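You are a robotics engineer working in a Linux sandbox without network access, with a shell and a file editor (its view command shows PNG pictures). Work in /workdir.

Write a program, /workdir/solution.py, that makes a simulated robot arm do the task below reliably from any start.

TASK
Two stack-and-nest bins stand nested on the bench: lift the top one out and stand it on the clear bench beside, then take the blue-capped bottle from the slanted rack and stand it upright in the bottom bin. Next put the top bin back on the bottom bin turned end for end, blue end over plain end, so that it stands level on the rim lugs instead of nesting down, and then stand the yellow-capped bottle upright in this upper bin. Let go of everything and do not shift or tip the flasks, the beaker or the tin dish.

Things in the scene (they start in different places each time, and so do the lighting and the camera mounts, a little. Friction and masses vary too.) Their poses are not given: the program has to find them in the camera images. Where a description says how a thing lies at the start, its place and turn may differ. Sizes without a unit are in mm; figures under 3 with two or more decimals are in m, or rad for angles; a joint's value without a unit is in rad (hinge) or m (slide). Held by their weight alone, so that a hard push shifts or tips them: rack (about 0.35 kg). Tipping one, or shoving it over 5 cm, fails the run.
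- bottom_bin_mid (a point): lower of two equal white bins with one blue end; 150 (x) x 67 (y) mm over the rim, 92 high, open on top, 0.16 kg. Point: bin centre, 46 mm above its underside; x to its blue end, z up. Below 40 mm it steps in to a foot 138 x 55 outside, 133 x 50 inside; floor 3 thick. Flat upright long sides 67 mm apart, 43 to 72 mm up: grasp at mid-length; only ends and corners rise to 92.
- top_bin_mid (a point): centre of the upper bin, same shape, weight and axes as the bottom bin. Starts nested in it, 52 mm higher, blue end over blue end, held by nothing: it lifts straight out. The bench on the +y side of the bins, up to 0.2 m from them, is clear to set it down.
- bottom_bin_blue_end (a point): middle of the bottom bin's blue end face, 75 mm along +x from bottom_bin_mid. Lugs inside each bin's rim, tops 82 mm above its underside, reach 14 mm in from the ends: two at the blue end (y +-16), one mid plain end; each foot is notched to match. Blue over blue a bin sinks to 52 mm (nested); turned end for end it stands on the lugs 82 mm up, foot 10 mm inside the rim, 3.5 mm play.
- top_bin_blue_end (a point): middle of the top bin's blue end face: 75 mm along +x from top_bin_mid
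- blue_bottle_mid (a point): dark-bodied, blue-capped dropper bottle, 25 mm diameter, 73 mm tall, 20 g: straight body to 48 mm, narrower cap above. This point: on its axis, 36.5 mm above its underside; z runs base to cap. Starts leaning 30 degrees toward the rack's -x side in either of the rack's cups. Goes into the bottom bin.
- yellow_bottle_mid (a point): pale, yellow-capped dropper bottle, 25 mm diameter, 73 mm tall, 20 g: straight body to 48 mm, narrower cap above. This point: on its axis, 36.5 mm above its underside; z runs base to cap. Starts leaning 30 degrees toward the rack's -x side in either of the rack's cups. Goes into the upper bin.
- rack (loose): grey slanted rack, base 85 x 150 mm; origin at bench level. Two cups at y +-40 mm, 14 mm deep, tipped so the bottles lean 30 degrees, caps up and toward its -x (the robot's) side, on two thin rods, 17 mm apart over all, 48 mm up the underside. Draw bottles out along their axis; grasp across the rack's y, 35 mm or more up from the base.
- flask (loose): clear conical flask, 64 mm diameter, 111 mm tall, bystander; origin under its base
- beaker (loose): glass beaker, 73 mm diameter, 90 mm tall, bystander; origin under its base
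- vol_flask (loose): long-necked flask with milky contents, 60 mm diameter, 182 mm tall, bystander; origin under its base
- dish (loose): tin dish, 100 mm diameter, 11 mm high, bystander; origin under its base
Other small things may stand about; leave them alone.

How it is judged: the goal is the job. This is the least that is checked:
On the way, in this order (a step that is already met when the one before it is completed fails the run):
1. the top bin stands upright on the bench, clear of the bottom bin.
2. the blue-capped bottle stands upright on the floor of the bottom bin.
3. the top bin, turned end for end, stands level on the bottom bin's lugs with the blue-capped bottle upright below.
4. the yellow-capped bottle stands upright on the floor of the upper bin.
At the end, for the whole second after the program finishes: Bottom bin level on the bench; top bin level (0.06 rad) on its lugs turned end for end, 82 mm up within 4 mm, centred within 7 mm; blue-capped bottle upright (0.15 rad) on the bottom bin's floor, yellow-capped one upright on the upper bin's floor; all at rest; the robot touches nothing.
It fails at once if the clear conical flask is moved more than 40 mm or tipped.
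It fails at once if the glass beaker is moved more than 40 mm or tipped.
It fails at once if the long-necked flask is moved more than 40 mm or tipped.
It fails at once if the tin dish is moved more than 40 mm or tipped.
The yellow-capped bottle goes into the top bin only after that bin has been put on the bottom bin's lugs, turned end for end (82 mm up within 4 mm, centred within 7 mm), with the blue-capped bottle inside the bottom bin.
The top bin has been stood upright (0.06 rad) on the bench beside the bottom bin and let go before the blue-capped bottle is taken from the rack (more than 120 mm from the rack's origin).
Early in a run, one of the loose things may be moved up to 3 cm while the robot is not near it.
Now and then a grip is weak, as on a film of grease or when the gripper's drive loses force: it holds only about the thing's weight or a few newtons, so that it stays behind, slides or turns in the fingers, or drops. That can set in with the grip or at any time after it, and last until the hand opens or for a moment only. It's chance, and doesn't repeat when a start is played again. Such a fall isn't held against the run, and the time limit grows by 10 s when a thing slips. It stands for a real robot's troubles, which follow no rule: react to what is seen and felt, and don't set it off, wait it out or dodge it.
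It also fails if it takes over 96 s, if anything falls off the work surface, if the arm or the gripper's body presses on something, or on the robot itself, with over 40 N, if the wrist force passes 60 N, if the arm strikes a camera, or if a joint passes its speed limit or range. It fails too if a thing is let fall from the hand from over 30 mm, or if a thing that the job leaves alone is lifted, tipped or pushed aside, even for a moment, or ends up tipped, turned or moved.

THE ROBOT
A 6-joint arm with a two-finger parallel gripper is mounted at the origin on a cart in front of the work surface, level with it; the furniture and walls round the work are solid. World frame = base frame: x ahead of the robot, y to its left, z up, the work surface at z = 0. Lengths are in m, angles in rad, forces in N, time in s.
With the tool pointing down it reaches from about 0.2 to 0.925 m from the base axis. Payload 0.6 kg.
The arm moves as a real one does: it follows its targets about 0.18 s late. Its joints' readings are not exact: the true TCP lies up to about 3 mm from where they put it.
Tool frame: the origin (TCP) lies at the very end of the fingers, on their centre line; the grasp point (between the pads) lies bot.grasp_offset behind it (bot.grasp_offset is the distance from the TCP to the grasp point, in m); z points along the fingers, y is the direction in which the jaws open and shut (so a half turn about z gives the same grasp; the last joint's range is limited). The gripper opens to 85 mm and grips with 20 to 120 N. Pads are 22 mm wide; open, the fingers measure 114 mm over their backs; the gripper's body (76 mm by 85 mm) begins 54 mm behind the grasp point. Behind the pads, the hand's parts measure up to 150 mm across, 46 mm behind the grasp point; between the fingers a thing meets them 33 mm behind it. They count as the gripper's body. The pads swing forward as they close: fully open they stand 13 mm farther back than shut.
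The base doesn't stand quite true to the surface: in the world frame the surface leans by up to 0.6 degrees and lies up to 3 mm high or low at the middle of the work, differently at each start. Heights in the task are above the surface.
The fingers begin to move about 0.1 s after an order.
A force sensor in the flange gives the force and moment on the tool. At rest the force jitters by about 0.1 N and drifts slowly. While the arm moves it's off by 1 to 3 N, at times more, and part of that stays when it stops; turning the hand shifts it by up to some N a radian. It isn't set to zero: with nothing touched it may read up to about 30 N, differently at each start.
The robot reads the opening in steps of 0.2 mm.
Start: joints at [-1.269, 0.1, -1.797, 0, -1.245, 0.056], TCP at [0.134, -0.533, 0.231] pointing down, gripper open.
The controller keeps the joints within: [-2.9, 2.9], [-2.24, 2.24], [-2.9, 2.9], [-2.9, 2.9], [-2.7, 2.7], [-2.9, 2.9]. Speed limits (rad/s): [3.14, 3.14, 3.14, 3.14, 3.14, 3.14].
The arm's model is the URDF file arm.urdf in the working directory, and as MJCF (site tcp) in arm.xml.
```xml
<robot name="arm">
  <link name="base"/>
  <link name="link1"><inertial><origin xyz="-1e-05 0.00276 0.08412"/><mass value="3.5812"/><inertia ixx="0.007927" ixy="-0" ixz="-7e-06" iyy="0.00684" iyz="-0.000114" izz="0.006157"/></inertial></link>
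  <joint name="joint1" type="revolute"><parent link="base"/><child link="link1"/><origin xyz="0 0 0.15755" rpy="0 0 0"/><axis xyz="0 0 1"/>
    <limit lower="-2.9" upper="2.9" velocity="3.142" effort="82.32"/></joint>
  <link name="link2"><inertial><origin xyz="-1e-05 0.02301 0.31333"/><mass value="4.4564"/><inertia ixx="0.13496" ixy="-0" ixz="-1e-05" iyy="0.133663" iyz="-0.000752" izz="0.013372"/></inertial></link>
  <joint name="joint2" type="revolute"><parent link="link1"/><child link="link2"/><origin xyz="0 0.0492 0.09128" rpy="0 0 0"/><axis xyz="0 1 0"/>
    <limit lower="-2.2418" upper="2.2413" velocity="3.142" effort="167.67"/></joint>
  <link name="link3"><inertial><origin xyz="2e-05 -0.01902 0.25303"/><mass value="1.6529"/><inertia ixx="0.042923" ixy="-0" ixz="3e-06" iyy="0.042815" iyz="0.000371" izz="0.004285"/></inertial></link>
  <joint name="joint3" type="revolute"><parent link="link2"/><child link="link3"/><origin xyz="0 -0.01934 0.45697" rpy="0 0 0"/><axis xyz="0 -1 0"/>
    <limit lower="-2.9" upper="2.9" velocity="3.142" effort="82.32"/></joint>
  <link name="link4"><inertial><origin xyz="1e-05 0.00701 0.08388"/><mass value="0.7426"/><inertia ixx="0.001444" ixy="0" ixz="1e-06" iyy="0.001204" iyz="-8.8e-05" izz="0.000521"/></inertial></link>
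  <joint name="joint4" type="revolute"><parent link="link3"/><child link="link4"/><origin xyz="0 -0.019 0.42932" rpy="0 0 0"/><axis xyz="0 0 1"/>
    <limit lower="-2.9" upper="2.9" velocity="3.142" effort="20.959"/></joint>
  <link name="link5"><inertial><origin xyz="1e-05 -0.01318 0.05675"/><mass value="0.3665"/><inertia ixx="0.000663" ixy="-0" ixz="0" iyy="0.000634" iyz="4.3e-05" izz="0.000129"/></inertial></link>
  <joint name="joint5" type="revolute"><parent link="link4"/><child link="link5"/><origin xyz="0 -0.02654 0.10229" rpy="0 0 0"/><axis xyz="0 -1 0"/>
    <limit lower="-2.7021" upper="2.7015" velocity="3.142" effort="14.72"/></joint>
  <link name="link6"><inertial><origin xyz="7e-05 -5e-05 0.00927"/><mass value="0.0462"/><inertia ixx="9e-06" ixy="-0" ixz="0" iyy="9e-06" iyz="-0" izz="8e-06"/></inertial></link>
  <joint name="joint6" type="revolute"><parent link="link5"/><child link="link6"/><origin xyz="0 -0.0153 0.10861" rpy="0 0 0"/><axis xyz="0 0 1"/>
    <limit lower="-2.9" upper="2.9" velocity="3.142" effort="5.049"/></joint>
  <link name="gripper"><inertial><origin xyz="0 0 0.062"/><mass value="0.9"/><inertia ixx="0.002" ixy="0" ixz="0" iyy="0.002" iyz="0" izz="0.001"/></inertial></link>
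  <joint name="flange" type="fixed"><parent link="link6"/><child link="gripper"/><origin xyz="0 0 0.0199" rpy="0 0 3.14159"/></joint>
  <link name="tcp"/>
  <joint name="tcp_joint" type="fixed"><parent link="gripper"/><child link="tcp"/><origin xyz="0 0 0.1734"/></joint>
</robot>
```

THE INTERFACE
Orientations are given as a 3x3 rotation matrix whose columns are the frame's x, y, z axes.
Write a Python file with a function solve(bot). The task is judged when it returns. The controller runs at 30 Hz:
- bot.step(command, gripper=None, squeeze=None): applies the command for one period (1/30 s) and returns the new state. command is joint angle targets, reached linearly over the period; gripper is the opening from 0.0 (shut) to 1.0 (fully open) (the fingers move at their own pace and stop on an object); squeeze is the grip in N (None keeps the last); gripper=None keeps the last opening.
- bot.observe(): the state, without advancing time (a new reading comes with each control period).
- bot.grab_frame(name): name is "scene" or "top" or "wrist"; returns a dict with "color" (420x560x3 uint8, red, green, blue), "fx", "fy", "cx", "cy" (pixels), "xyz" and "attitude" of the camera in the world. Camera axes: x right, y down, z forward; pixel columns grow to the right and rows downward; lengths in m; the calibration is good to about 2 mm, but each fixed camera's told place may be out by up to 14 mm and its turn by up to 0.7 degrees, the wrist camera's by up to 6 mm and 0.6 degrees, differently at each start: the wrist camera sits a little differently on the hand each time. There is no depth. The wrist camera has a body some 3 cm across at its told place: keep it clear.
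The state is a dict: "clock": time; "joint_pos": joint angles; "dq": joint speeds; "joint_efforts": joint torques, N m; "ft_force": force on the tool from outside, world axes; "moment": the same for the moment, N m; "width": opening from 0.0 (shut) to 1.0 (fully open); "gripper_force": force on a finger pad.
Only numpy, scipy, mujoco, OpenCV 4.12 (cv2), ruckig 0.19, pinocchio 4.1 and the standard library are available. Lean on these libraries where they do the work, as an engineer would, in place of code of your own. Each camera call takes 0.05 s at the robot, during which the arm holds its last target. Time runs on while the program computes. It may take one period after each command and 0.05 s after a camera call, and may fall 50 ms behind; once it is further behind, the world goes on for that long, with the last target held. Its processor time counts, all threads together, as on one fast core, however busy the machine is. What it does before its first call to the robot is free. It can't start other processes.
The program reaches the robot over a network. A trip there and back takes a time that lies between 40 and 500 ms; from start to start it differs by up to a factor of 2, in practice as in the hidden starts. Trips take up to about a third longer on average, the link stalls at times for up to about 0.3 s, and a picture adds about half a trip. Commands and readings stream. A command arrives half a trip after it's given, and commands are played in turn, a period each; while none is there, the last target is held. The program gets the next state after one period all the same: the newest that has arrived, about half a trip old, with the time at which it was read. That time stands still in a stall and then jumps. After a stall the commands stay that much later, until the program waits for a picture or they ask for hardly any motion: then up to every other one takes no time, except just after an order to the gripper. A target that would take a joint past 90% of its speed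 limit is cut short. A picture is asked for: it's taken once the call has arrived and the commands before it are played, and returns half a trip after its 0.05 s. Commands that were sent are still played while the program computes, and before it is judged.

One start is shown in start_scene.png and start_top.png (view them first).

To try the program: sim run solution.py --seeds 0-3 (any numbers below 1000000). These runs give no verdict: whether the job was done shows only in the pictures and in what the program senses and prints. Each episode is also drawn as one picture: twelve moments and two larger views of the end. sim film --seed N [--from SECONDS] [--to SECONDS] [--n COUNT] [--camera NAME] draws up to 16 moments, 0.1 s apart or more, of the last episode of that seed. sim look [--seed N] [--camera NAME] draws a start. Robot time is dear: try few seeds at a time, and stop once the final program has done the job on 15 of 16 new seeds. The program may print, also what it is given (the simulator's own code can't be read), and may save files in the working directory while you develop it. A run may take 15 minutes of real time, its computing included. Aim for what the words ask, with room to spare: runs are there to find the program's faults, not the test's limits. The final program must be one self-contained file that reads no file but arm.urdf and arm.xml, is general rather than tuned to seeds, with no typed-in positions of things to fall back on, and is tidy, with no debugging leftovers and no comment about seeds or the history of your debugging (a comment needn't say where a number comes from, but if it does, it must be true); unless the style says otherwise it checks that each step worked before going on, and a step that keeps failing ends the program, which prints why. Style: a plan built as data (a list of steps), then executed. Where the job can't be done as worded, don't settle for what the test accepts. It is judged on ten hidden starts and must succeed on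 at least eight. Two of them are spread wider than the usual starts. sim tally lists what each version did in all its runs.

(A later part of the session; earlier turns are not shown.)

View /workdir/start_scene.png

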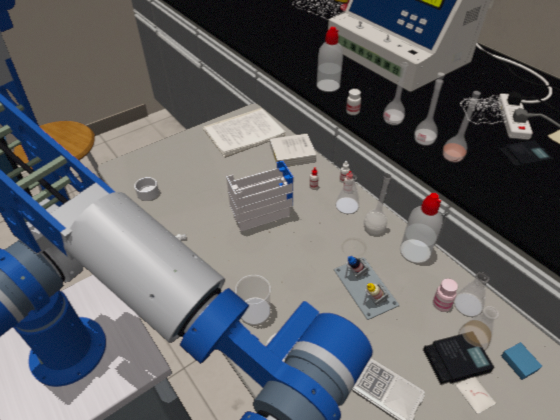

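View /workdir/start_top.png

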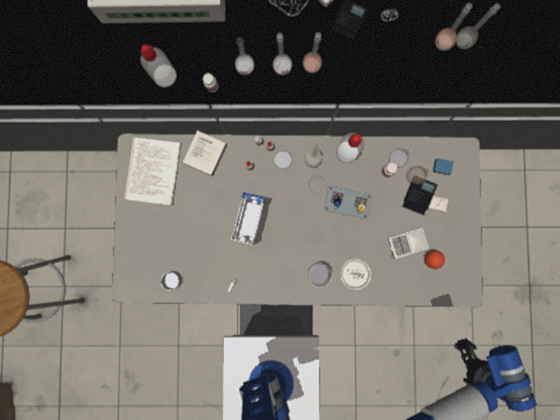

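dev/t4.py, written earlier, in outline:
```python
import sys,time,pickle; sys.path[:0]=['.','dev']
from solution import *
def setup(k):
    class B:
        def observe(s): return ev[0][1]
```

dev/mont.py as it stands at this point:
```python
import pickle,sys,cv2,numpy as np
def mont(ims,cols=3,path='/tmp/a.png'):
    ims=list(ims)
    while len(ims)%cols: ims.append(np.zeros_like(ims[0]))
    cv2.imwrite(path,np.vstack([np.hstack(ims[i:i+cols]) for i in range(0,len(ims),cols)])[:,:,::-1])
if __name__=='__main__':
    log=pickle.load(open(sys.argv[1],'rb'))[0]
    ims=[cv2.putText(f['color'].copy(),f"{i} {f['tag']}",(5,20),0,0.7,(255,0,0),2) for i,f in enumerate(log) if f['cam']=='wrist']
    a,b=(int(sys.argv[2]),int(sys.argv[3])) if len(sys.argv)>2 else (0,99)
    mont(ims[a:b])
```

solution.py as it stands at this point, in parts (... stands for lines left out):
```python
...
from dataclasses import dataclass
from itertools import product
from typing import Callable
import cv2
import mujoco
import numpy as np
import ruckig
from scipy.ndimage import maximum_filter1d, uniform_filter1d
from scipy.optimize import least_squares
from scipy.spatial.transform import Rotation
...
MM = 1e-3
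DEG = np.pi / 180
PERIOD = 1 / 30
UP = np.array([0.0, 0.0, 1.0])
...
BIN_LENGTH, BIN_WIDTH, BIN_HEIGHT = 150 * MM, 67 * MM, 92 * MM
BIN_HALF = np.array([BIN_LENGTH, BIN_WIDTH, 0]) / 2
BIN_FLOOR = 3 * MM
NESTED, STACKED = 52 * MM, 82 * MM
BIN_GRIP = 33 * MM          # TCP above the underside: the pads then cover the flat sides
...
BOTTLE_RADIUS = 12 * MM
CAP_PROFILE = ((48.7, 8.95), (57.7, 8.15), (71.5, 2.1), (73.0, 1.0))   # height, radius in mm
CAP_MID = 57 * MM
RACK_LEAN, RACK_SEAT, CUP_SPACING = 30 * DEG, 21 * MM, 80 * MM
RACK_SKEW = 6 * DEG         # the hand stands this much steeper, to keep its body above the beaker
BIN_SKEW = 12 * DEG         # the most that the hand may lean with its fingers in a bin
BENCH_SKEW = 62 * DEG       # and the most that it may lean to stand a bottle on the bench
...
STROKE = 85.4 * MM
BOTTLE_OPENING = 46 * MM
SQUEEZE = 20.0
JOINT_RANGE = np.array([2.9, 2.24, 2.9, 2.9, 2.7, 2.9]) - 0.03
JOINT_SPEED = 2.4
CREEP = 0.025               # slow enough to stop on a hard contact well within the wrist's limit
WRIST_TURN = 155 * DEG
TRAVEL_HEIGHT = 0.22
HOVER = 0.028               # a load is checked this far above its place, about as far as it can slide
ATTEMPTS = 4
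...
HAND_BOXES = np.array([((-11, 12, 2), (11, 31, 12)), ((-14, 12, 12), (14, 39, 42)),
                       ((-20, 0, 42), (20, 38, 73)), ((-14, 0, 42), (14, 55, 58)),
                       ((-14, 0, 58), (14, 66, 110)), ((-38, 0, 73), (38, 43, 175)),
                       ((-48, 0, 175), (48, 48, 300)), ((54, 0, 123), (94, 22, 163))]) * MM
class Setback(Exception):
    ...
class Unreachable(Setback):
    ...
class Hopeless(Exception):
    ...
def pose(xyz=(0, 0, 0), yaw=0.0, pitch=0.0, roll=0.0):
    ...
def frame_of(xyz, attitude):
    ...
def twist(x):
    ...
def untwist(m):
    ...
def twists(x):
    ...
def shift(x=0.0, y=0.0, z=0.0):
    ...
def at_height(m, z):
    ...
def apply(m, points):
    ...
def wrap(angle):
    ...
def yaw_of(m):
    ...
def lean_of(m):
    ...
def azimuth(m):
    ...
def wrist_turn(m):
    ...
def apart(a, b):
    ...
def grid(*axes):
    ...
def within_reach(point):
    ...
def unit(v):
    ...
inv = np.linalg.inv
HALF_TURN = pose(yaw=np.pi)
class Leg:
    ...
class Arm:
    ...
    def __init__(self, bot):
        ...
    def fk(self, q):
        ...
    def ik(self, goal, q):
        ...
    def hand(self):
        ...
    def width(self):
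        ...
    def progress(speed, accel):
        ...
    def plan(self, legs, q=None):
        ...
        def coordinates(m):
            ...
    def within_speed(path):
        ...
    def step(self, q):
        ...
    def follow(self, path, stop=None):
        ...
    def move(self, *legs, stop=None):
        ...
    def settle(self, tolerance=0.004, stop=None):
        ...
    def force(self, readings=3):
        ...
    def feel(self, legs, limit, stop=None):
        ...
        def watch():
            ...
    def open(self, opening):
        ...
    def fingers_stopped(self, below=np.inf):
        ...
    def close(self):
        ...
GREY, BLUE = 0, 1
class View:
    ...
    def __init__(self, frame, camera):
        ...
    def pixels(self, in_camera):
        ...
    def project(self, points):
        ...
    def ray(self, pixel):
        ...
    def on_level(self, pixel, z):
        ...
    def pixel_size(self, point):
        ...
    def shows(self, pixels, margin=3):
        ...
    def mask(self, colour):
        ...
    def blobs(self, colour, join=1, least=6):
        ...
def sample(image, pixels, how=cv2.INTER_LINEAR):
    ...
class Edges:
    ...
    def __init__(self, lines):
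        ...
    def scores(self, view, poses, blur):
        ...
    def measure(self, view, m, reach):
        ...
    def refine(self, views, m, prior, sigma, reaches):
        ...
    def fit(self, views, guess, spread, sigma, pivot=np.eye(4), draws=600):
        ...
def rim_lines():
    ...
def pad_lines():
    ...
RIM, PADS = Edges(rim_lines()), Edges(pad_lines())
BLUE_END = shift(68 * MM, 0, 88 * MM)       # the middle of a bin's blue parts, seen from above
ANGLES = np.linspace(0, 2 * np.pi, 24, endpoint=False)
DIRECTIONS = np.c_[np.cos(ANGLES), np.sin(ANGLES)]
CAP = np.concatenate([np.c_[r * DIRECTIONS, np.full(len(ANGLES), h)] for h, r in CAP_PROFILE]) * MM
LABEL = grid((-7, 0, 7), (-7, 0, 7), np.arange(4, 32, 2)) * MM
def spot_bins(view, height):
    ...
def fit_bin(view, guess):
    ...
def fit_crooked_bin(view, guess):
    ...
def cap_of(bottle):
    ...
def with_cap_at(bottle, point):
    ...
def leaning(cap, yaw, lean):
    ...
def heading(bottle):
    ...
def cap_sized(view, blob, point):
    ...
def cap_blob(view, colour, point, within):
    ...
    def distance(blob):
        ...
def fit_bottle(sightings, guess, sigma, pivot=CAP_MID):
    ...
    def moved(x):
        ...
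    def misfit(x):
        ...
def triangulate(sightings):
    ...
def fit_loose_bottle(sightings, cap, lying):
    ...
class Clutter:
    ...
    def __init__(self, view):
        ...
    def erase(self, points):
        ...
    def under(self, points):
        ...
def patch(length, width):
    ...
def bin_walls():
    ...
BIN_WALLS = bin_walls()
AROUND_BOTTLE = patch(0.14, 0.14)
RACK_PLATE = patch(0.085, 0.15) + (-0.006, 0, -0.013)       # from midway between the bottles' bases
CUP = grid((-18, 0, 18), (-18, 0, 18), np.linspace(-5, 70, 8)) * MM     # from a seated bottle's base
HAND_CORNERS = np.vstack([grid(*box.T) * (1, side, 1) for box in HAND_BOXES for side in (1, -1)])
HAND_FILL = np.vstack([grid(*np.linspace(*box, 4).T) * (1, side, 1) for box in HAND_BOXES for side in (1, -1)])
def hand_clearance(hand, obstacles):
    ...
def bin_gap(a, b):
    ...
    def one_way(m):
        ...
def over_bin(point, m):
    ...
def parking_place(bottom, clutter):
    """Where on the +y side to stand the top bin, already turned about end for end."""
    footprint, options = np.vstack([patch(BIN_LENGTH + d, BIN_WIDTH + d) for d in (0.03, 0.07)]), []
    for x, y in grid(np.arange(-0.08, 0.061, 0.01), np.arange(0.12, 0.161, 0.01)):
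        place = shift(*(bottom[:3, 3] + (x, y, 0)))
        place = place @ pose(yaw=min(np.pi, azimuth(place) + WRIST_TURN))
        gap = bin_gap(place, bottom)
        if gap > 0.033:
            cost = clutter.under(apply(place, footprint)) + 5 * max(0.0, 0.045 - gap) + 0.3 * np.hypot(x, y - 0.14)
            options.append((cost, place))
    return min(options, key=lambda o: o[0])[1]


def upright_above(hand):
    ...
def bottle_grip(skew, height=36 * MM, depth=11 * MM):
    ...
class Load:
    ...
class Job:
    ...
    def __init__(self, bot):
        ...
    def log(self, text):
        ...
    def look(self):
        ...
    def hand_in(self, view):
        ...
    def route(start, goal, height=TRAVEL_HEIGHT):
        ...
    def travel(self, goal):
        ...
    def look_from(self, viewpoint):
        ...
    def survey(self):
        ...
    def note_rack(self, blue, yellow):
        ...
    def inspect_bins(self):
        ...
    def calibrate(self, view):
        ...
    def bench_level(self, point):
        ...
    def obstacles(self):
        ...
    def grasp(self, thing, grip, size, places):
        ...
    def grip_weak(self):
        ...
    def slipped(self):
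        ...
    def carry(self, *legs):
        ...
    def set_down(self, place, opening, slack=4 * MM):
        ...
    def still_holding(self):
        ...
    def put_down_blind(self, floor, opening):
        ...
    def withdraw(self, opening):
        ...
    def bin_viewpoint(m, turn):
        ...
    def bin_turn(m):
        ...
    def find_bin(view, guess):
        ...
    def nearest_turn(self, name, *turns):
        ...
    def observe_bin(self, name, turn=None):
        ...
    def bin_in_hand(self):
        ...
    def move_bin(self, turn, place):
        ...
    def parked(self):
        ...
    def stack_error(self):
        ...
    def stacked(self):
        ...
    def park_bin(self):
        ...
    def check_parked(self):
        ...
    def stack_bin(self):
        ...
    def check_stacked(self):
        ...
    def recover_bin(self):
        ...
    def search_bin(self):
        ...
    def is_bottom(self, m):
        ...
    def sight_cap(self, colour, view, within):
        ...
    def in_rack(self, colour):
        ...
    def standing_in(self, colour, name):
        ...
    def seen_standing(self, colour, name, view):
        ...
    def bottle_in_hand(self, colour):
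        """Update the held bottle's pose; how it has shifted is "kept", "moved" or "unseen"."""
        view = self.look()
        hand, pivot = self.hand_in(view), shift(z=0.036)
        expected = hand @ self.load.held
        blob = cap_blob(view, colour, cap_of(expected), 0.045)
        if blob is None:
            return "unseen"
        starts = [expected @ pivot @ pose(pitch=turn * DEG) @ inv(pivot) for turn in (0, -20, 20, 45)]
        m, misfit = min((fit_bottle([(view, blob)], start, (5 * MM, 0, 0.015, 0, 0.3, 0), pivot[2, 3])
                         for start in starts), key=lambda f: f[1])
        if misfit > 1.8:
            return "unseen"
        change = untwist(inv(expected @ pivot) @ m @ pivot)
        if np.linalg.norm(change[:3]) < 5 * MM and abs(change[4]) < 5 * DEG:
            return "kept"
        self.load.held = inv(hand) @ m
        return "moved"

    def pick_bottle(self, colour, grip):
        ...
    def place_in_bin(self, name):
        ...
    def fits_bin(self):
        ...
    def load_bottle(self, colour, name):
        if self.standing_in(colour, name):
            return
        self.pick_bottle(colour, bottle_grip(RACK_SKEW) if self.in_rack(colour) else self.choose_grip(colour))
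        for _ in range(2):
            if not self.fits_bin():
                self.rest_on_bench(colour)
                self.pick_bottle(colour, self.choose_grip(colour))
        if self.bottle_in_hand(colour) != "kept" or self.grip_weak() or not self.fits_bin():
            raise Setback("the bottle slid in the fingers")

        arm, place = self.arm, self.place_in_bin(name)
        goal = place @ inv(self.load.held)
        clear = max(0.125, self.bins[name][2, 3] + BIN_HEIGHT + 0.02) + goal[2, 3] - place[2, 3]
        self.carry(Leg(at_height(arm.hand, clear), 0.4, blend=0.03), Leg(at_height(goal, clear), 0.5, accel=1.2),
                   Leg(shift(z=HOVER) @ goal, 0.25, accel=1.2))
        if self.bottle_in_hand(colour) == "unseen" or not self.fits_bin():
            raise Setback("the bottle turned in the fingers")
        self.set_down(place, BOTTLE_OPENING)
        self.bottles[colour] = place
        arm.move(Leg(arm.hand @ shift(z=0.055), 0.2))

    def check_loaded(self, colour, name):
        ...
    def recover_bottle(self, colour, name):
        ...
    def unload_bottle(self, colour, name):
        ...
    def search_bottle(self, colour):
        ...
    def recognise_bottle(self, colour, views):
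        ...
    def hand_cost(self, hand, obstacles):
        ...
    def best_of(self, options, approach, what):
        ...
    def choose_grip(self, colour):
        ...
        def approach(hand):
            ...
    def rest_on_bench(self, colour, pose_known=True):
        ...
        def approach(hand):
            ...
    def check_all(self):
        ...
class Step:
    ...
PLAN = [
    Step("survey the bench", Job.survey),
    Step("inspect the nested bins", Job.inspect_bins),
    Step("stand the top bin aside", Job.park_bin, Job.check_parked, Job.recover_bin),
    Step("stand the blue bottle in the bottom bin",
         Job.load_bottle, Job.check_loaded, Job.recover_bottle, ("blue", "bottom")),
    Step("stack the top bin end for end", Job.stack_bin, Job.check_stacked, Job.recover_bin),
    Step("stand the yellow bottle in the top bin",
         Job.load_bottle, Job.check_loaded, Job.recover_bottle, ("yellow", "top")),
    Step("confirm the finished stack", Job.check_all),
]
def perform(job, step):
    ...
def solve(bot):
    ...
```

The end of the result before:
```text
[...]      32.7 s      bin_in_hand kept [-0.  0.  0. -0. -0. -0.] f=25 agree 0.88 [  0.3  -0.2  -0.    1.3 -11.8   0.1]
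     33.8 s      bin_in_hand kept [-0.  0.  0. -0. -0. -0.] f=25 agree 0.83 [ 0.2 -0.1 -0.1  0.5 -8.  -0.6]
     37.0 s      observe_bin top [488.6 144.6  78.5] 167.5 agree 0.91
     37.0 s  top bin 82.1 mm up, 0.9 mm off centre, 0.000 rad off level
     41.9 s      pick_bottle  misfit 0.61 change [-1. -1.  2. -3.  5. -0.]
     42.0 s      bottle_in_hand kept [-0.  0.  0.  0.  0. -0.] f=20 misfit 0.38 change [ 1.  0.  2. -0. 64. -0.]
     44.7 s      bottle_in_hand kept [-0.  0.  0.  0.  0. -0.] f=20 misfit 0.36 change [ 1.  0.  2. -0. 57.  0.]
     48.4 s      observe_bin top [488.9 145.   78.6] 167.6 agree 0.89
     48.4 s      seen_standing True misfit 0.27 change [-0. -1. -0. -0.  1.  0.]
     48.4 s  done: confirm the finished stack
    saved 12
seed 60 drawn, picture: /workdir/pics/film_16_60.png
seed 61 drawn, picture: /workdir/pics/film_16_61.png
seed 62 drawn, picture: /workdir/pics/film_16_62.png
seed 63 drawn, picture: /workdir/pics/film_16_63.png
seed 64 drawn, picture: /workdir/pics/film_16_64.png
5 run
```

```bash
cd /workdir; cat > dev/t7.py <<'E'
import sys; sys.path[:0]=['.','dev']
from t4 import *
import solution as S
from mont import mont
obs=[]; true=inv(bottle_grip(RACK_SKEW))
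for k,idx in [(1,(7,14)),(2,(7,14)),(3,(7,14))]+[(k,(9,10,19,20)) for k in range(8,13)]:
    j,V=setup(k)
    for n,i in enumerate(idx):
        v=V(i); v.camera=j.mount; c='blue' if n<len(idx)/2 else 'yellow'; b=cap_blob(v,c,cap_of(true),.03)
        if b is not None: obs.append((k,c,v,b))
        else: print('none',k,i)
pickle.dump(obs,open('/tmp/inhand.pkl','wb')); ims=[]
for k,c,v,b in obs:
    m,mis=fit_bottle([(v,b)],true,(5*MM,0,.015,0,.3,0),.036); P=shift(z=.036); e=untwist(inv(true@P)@m@P)*1e3
    o=np.array([v.project(cap_of(true))[0]-60,230]).astype(int); im=cv2.resize(v.rgb[230:420,o[0]:o[0]+120].astype(np.uint8),None,fx=3,fy=3,interpolation=cv2.INTER_CUBIC)
    cv2.polylines(im,[((cv2.convexHull(v.project(apply(true,CAP)).astype(np.float32))[:,0]-o)*3+1).round().astype(np.int32)],True,(0,255,0))
    cv2.polylines(im,[((cv2.convexHull(b.astype(np.float32))[:,0]-o)*3+1).round().astype(np.int32)],True,(255,0,0))
    cv2.putText(im,f'{k} {e[4]:.0f} {e[0]:.1f} {e[2]:.1f}',(5,25),0,.8,(255,0,255),2); ims.append(im)
mont(ims[:6]+ims[6::2],6)
E
python3 dev/t7.py | grep -v mount
```

View /tmp/a.png

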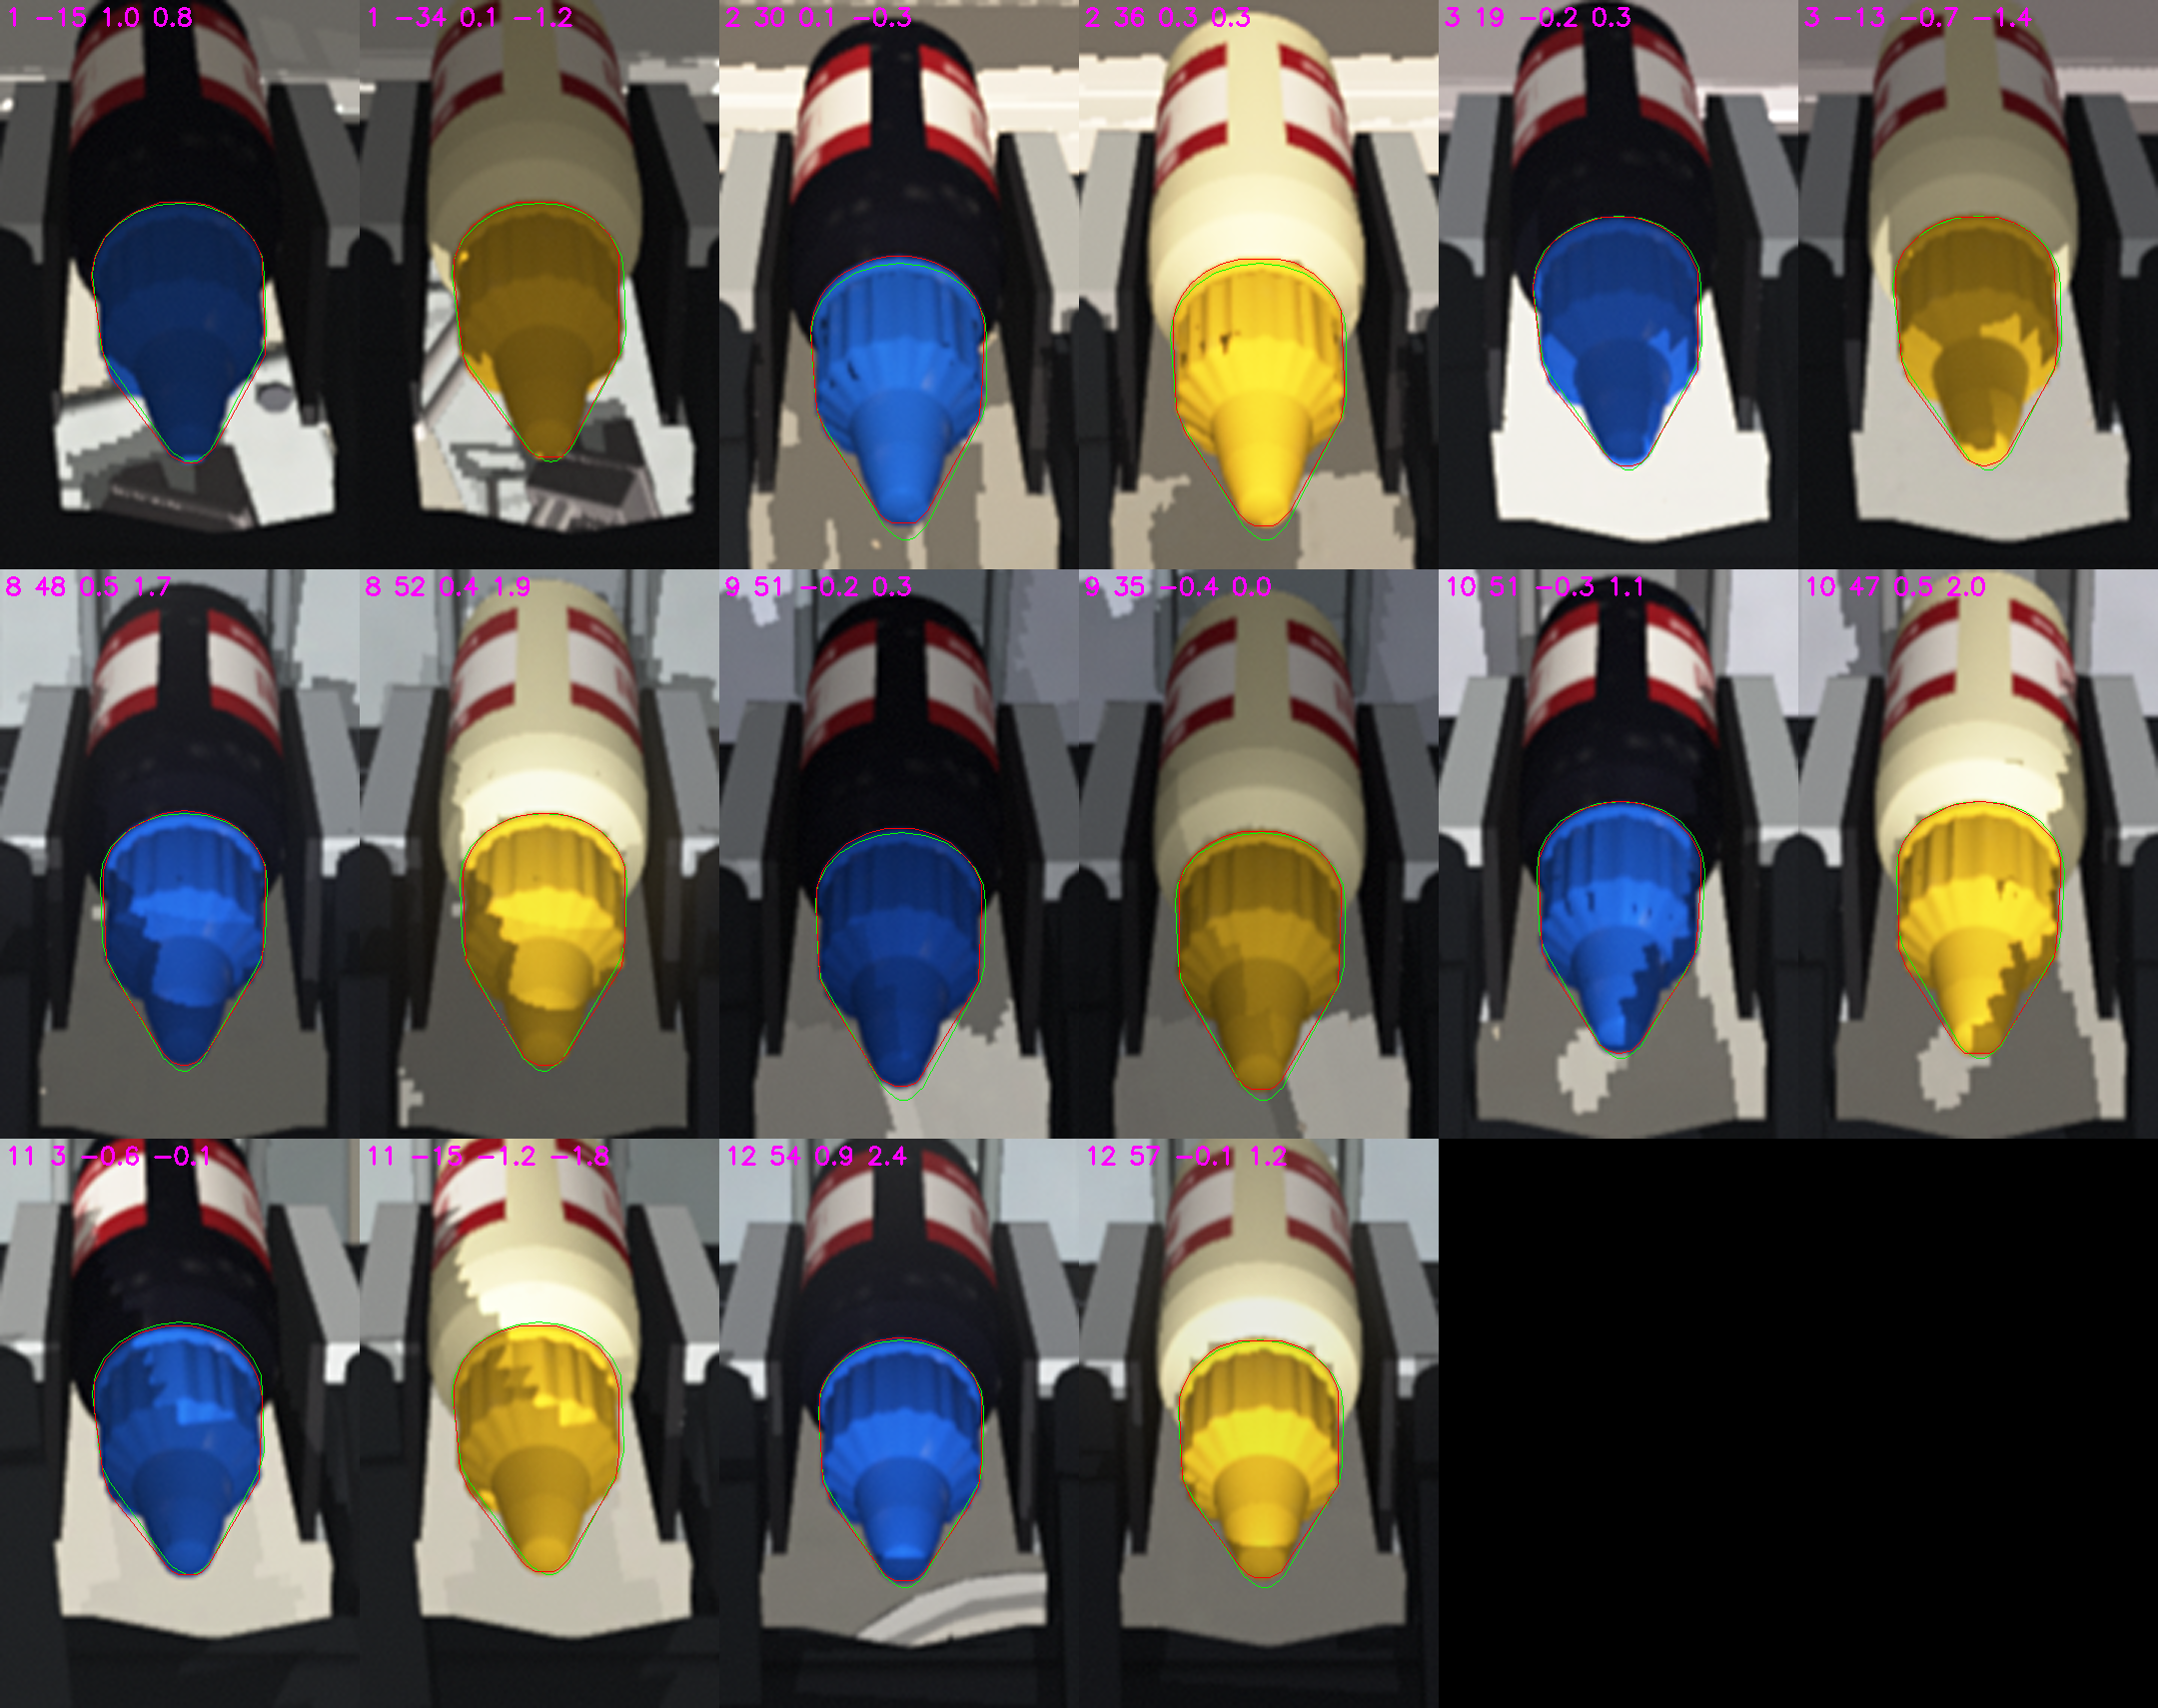

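```bash
cd /workdir; python3 - <<'E'
s=open('solution.py').read()
def rep(a,b):
    global s
    assert s.count(a)==1,(s.count(a),a)
    s=s.replace(a,b)
rep("np.linalg.norm(change[:3]) < 5 * MM and abs(change[4]) < 5 * DEG","np.linalg.norm(change[:3]) < 6 * MM and abs(change[4]) < 7 * DEG")
rep('''        if self.bottle_in_hand(colour) != "kept" or self.grip_weak() or not self.fits_bin():
''','''        trusted = ("kept", "moved") if self.wary else ("kept",)
        if self.bottle_in_hand(colour) not in trusted or self.grip_weak() or not self.fits_bin():
''')
rep("self.set_down(place, BOTTLE_OPENING)\n","self.set_down(place, BOTTLE_OPENING, slack=6 * MM)\n")
rep('''            cost = clutter.under(apply(place, footprint)) + 5 * max(0.0, 0.045 - gap) + 0.3 * np.hypot(x, y - 0.14)
            options.append((cost, place))
''','''            awkward = 5 * max(0.0, 0.045 - gap) + 0.3 * np.hypot(x, y - 0.14)
            options.append((clutter.under(apply(place, footprint)) + awkward, place))
''')
open('solution.py','w').write(s)
E
awk 'length>115{print FILENAME": "FNR": "length}' solution.py; python3 -m pyflakes solution.py 2>&1 | head; sed -n '70,110p;355,470p' solution.py | grep -n "^class\|^def" | head -30; sim run solution.py --seeds 100-107
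```

```text
1:class Hopeless(Exception):
7:def pose(xyz=(0, 0, 0), yaw=0.0, pitch=0.0, roll=0.0):
14:def frame_of(xyz, attitude):
20:def twist(x):
25:def untwist(m):
29:def twists(x):
35:def shift(x=0.0, y=0.0, z=0.0):
39:def at_height(m, z):
74:def sample(image, pixels, how=cv2.INTER_LINEAR):
78:class Edges:
seed 100: ran (49.46 s, 0.07 s of it while the program computed)
  peaks (forces smoothed over 0.04 s; joint_speed as a share of its limit): {'wrist_N': 13.5, 'joint_speed': 0.75}
  printed:
      0.0 s  done: survey the bench
      2.1 s  done: inspect the nested bins
     14.4 s  done: stand the top bin aside
     25.8 s  done: stand the blue bottle in the bottom bin
     36.1 s  top bin 82.5 mm up, 0.8 mm off centre, 0.004 rad off level
     36.1 s  done: stack the top bin end for end
     48.0 s  done: stand the yellow bottle in the top bin
     48.0 s  done: confirm the finished stack
seed 101: ran (49.03 s)
  peaks (forces smoothed over 0.04 s; joint_speed as a share of its limit): {'wrist_N': 13.59, 'joint_speed': 0.74}
  printed:
      0.0 s  done: survey the bench
      2.1 s  done: inspect the nested bins
     14.7 s  done: stand the top bin aside
     25.7 s  done: stand the blue bottle in the bottom bin
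     36.3 s  top bin 82.0 mm up, 1.4 mm off centre, 0.002 rad off level
     36.3 s  done: stack the top bin end for end
     47.6 s  done: stand the yellow bottle in the top bin
     47.6 s  done: confirm the finished stack
seed 102: ran (50.06 s, 0.07 s of it while the program computed)
  peaks (forces smoothed over 0.04 s; joint_speed as a share of its limit): {'wrist_N': 19.0, 'joint_speed': 0.75}
  printed:
      0.0 s  done: survey the bench
      2.1 s  done: inspect the nested bins
     15.0 s  done: stand the top bin aside
     26.3 s  done: stand the blue bottle in the bottom bin
     37.0 s  top bin 82.2 mm up, 0.8 mm off centre, 0.003 rad off level
     37.0 s  done: stack the top bin end for end
     48.6 s  done: stand the yellow bottle in the top bin
     48.6 s  done: confirm the finished stack
seed 103: ran (49.78 s, 0.06 s of it while the program computed)
  peaks (forces smoothed over 0.04 s; joint_speed as a share of its limit): {'wrist_N': 20.61, 'joint_speed': 0.75}
  printed:
      0.0 s  done: survey the bench
      2.0 s  done: inspect the nested bins
     13.9 s  done: stand the top bin aside
     25.8 s  done: stand the blue bottle in the bottom bin
     36.6 s  top bin 81.9 mm up, 0.9 mm off centre, 0.005 rad off level
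     36.6 s  done: stack the top bin end for end
     48.3 s  done: stand the yellow bottle in the top bin
     48.3 s  done: confirm the finished stack
seed 104: ran (48.58 s, 0.06 s of it while the program computed)
  peaks (forces smoothed over 0.04 s; joint_speed as a share of its limit): {'wrist_N': 12.68, 'joint_speed': 0.75}
  printed:
      0.0 s  done: survey the bench
      2.2 s  done: inspect the nested bins
     14.3 s  done: stand the top bin aside
     25.9 s  done: stand the blue bottle in the bottom bin
     36.0 s  top bin 82.1 mm up, 1.9 mm off centre, 0.003 rad off level
     36.0 s  done: stack the top bin end for end
     47.1 s  done: stand the yellow bottle in the top bin
     47.1 s  done: confirm the finished stack
seed 105: ran (62.47 s, 0.68 s of it while the program computed)
  peaks (forces smoothed over 0.04 s; joint_speed as a share of its limit): {'wrist_N': 13.9, 'joint_speed': 0.75}
  printed:
      0.0 s  done: survey the bench
      2.3 s  done: inspect the nested bins
     14.7 s  done: stand the top bin aside
     26.9 s  done: stand the blue bottle in the bottom bin
     32.7 s  setback in 'stack the top bin end for end': it slipped from the fingers
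     37.5 s  top bin found 144 mm from the bottom one, -0 mm up, leaning 0.01 rad
     49.3 s  top bin 82.1 mm up, 1.4 mm off centre, 0.003 rad off level
     49.3 s  done: stack the top bin end for end
     61.0 s  done: stand the yellow bottle in the top bin
     61.0 s  done: confirm the finished stack
seed 106: ran (49.45 s)
  peaks (forces smoothed over 0.04 s; joint_speed as a share of its limit): {'wrist_N': 13.64, 'joint_speed': 0.75}
  printed:
      0.0 s  done: survey the bench
      2.3 s  done: inspect the nested bins
     14.5 s  done: stand the top bin aside
     26.0 s  done: stand the blue bottle in the bottom bin
     36.5 s  top bin 82.0 mm up, 1.5 mm off centre, 0.002 rad off level
     36.5 s  done: stack the top bin end for end
     48.0 s  done: stand the yellow bottle in the top bin
     48.0 s  done: confirm the finished stack
seed 107: ran (49.53 s, 0.07 s of it while the program computed)
  peaks (forces smoothed over 0.04 s; joint_speed as a share of its limit): {'wrist_N': 14.87, 'joint_speed': 0.75}
  printed:
      0.0 s  done: survey the bench
      2.1 s  done: inspect the nested bins
     14.4 s  done: stand the top bin aside
     25.8 s  done: stand the blue bottle in the bottom bin
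     36.5 s  top bin 82.1 mm up, 1.3 mm off centre, 0.002 rad off level
     36.5 s  done: stack the top bin end for end
     48.1 s  done: stand the yellow bottle in the top bin
     48.1 s  done: confirm the finished stack
seed 100 drawn, picture: /workdir/pics/film_24_100.png
seed 101 drawn, picture: /workdir/pics/film_24_101.png
seed 102 drawn, picture: /workdir/pics/film_24_102.png
seed 103 drawn, picture: /workdir/pics/film_24_103.png
seed 104 drawn, picture: /workdir/pics/film_24_104.png
seed 105 drawn, picture: /workdir/pics/film_24_105.png
seed 106 drawn, picture: /workdir/pics/film_24_106.png
seed 107 drawn, picture: /workdir/pics/film_24_107.png
8 run
```

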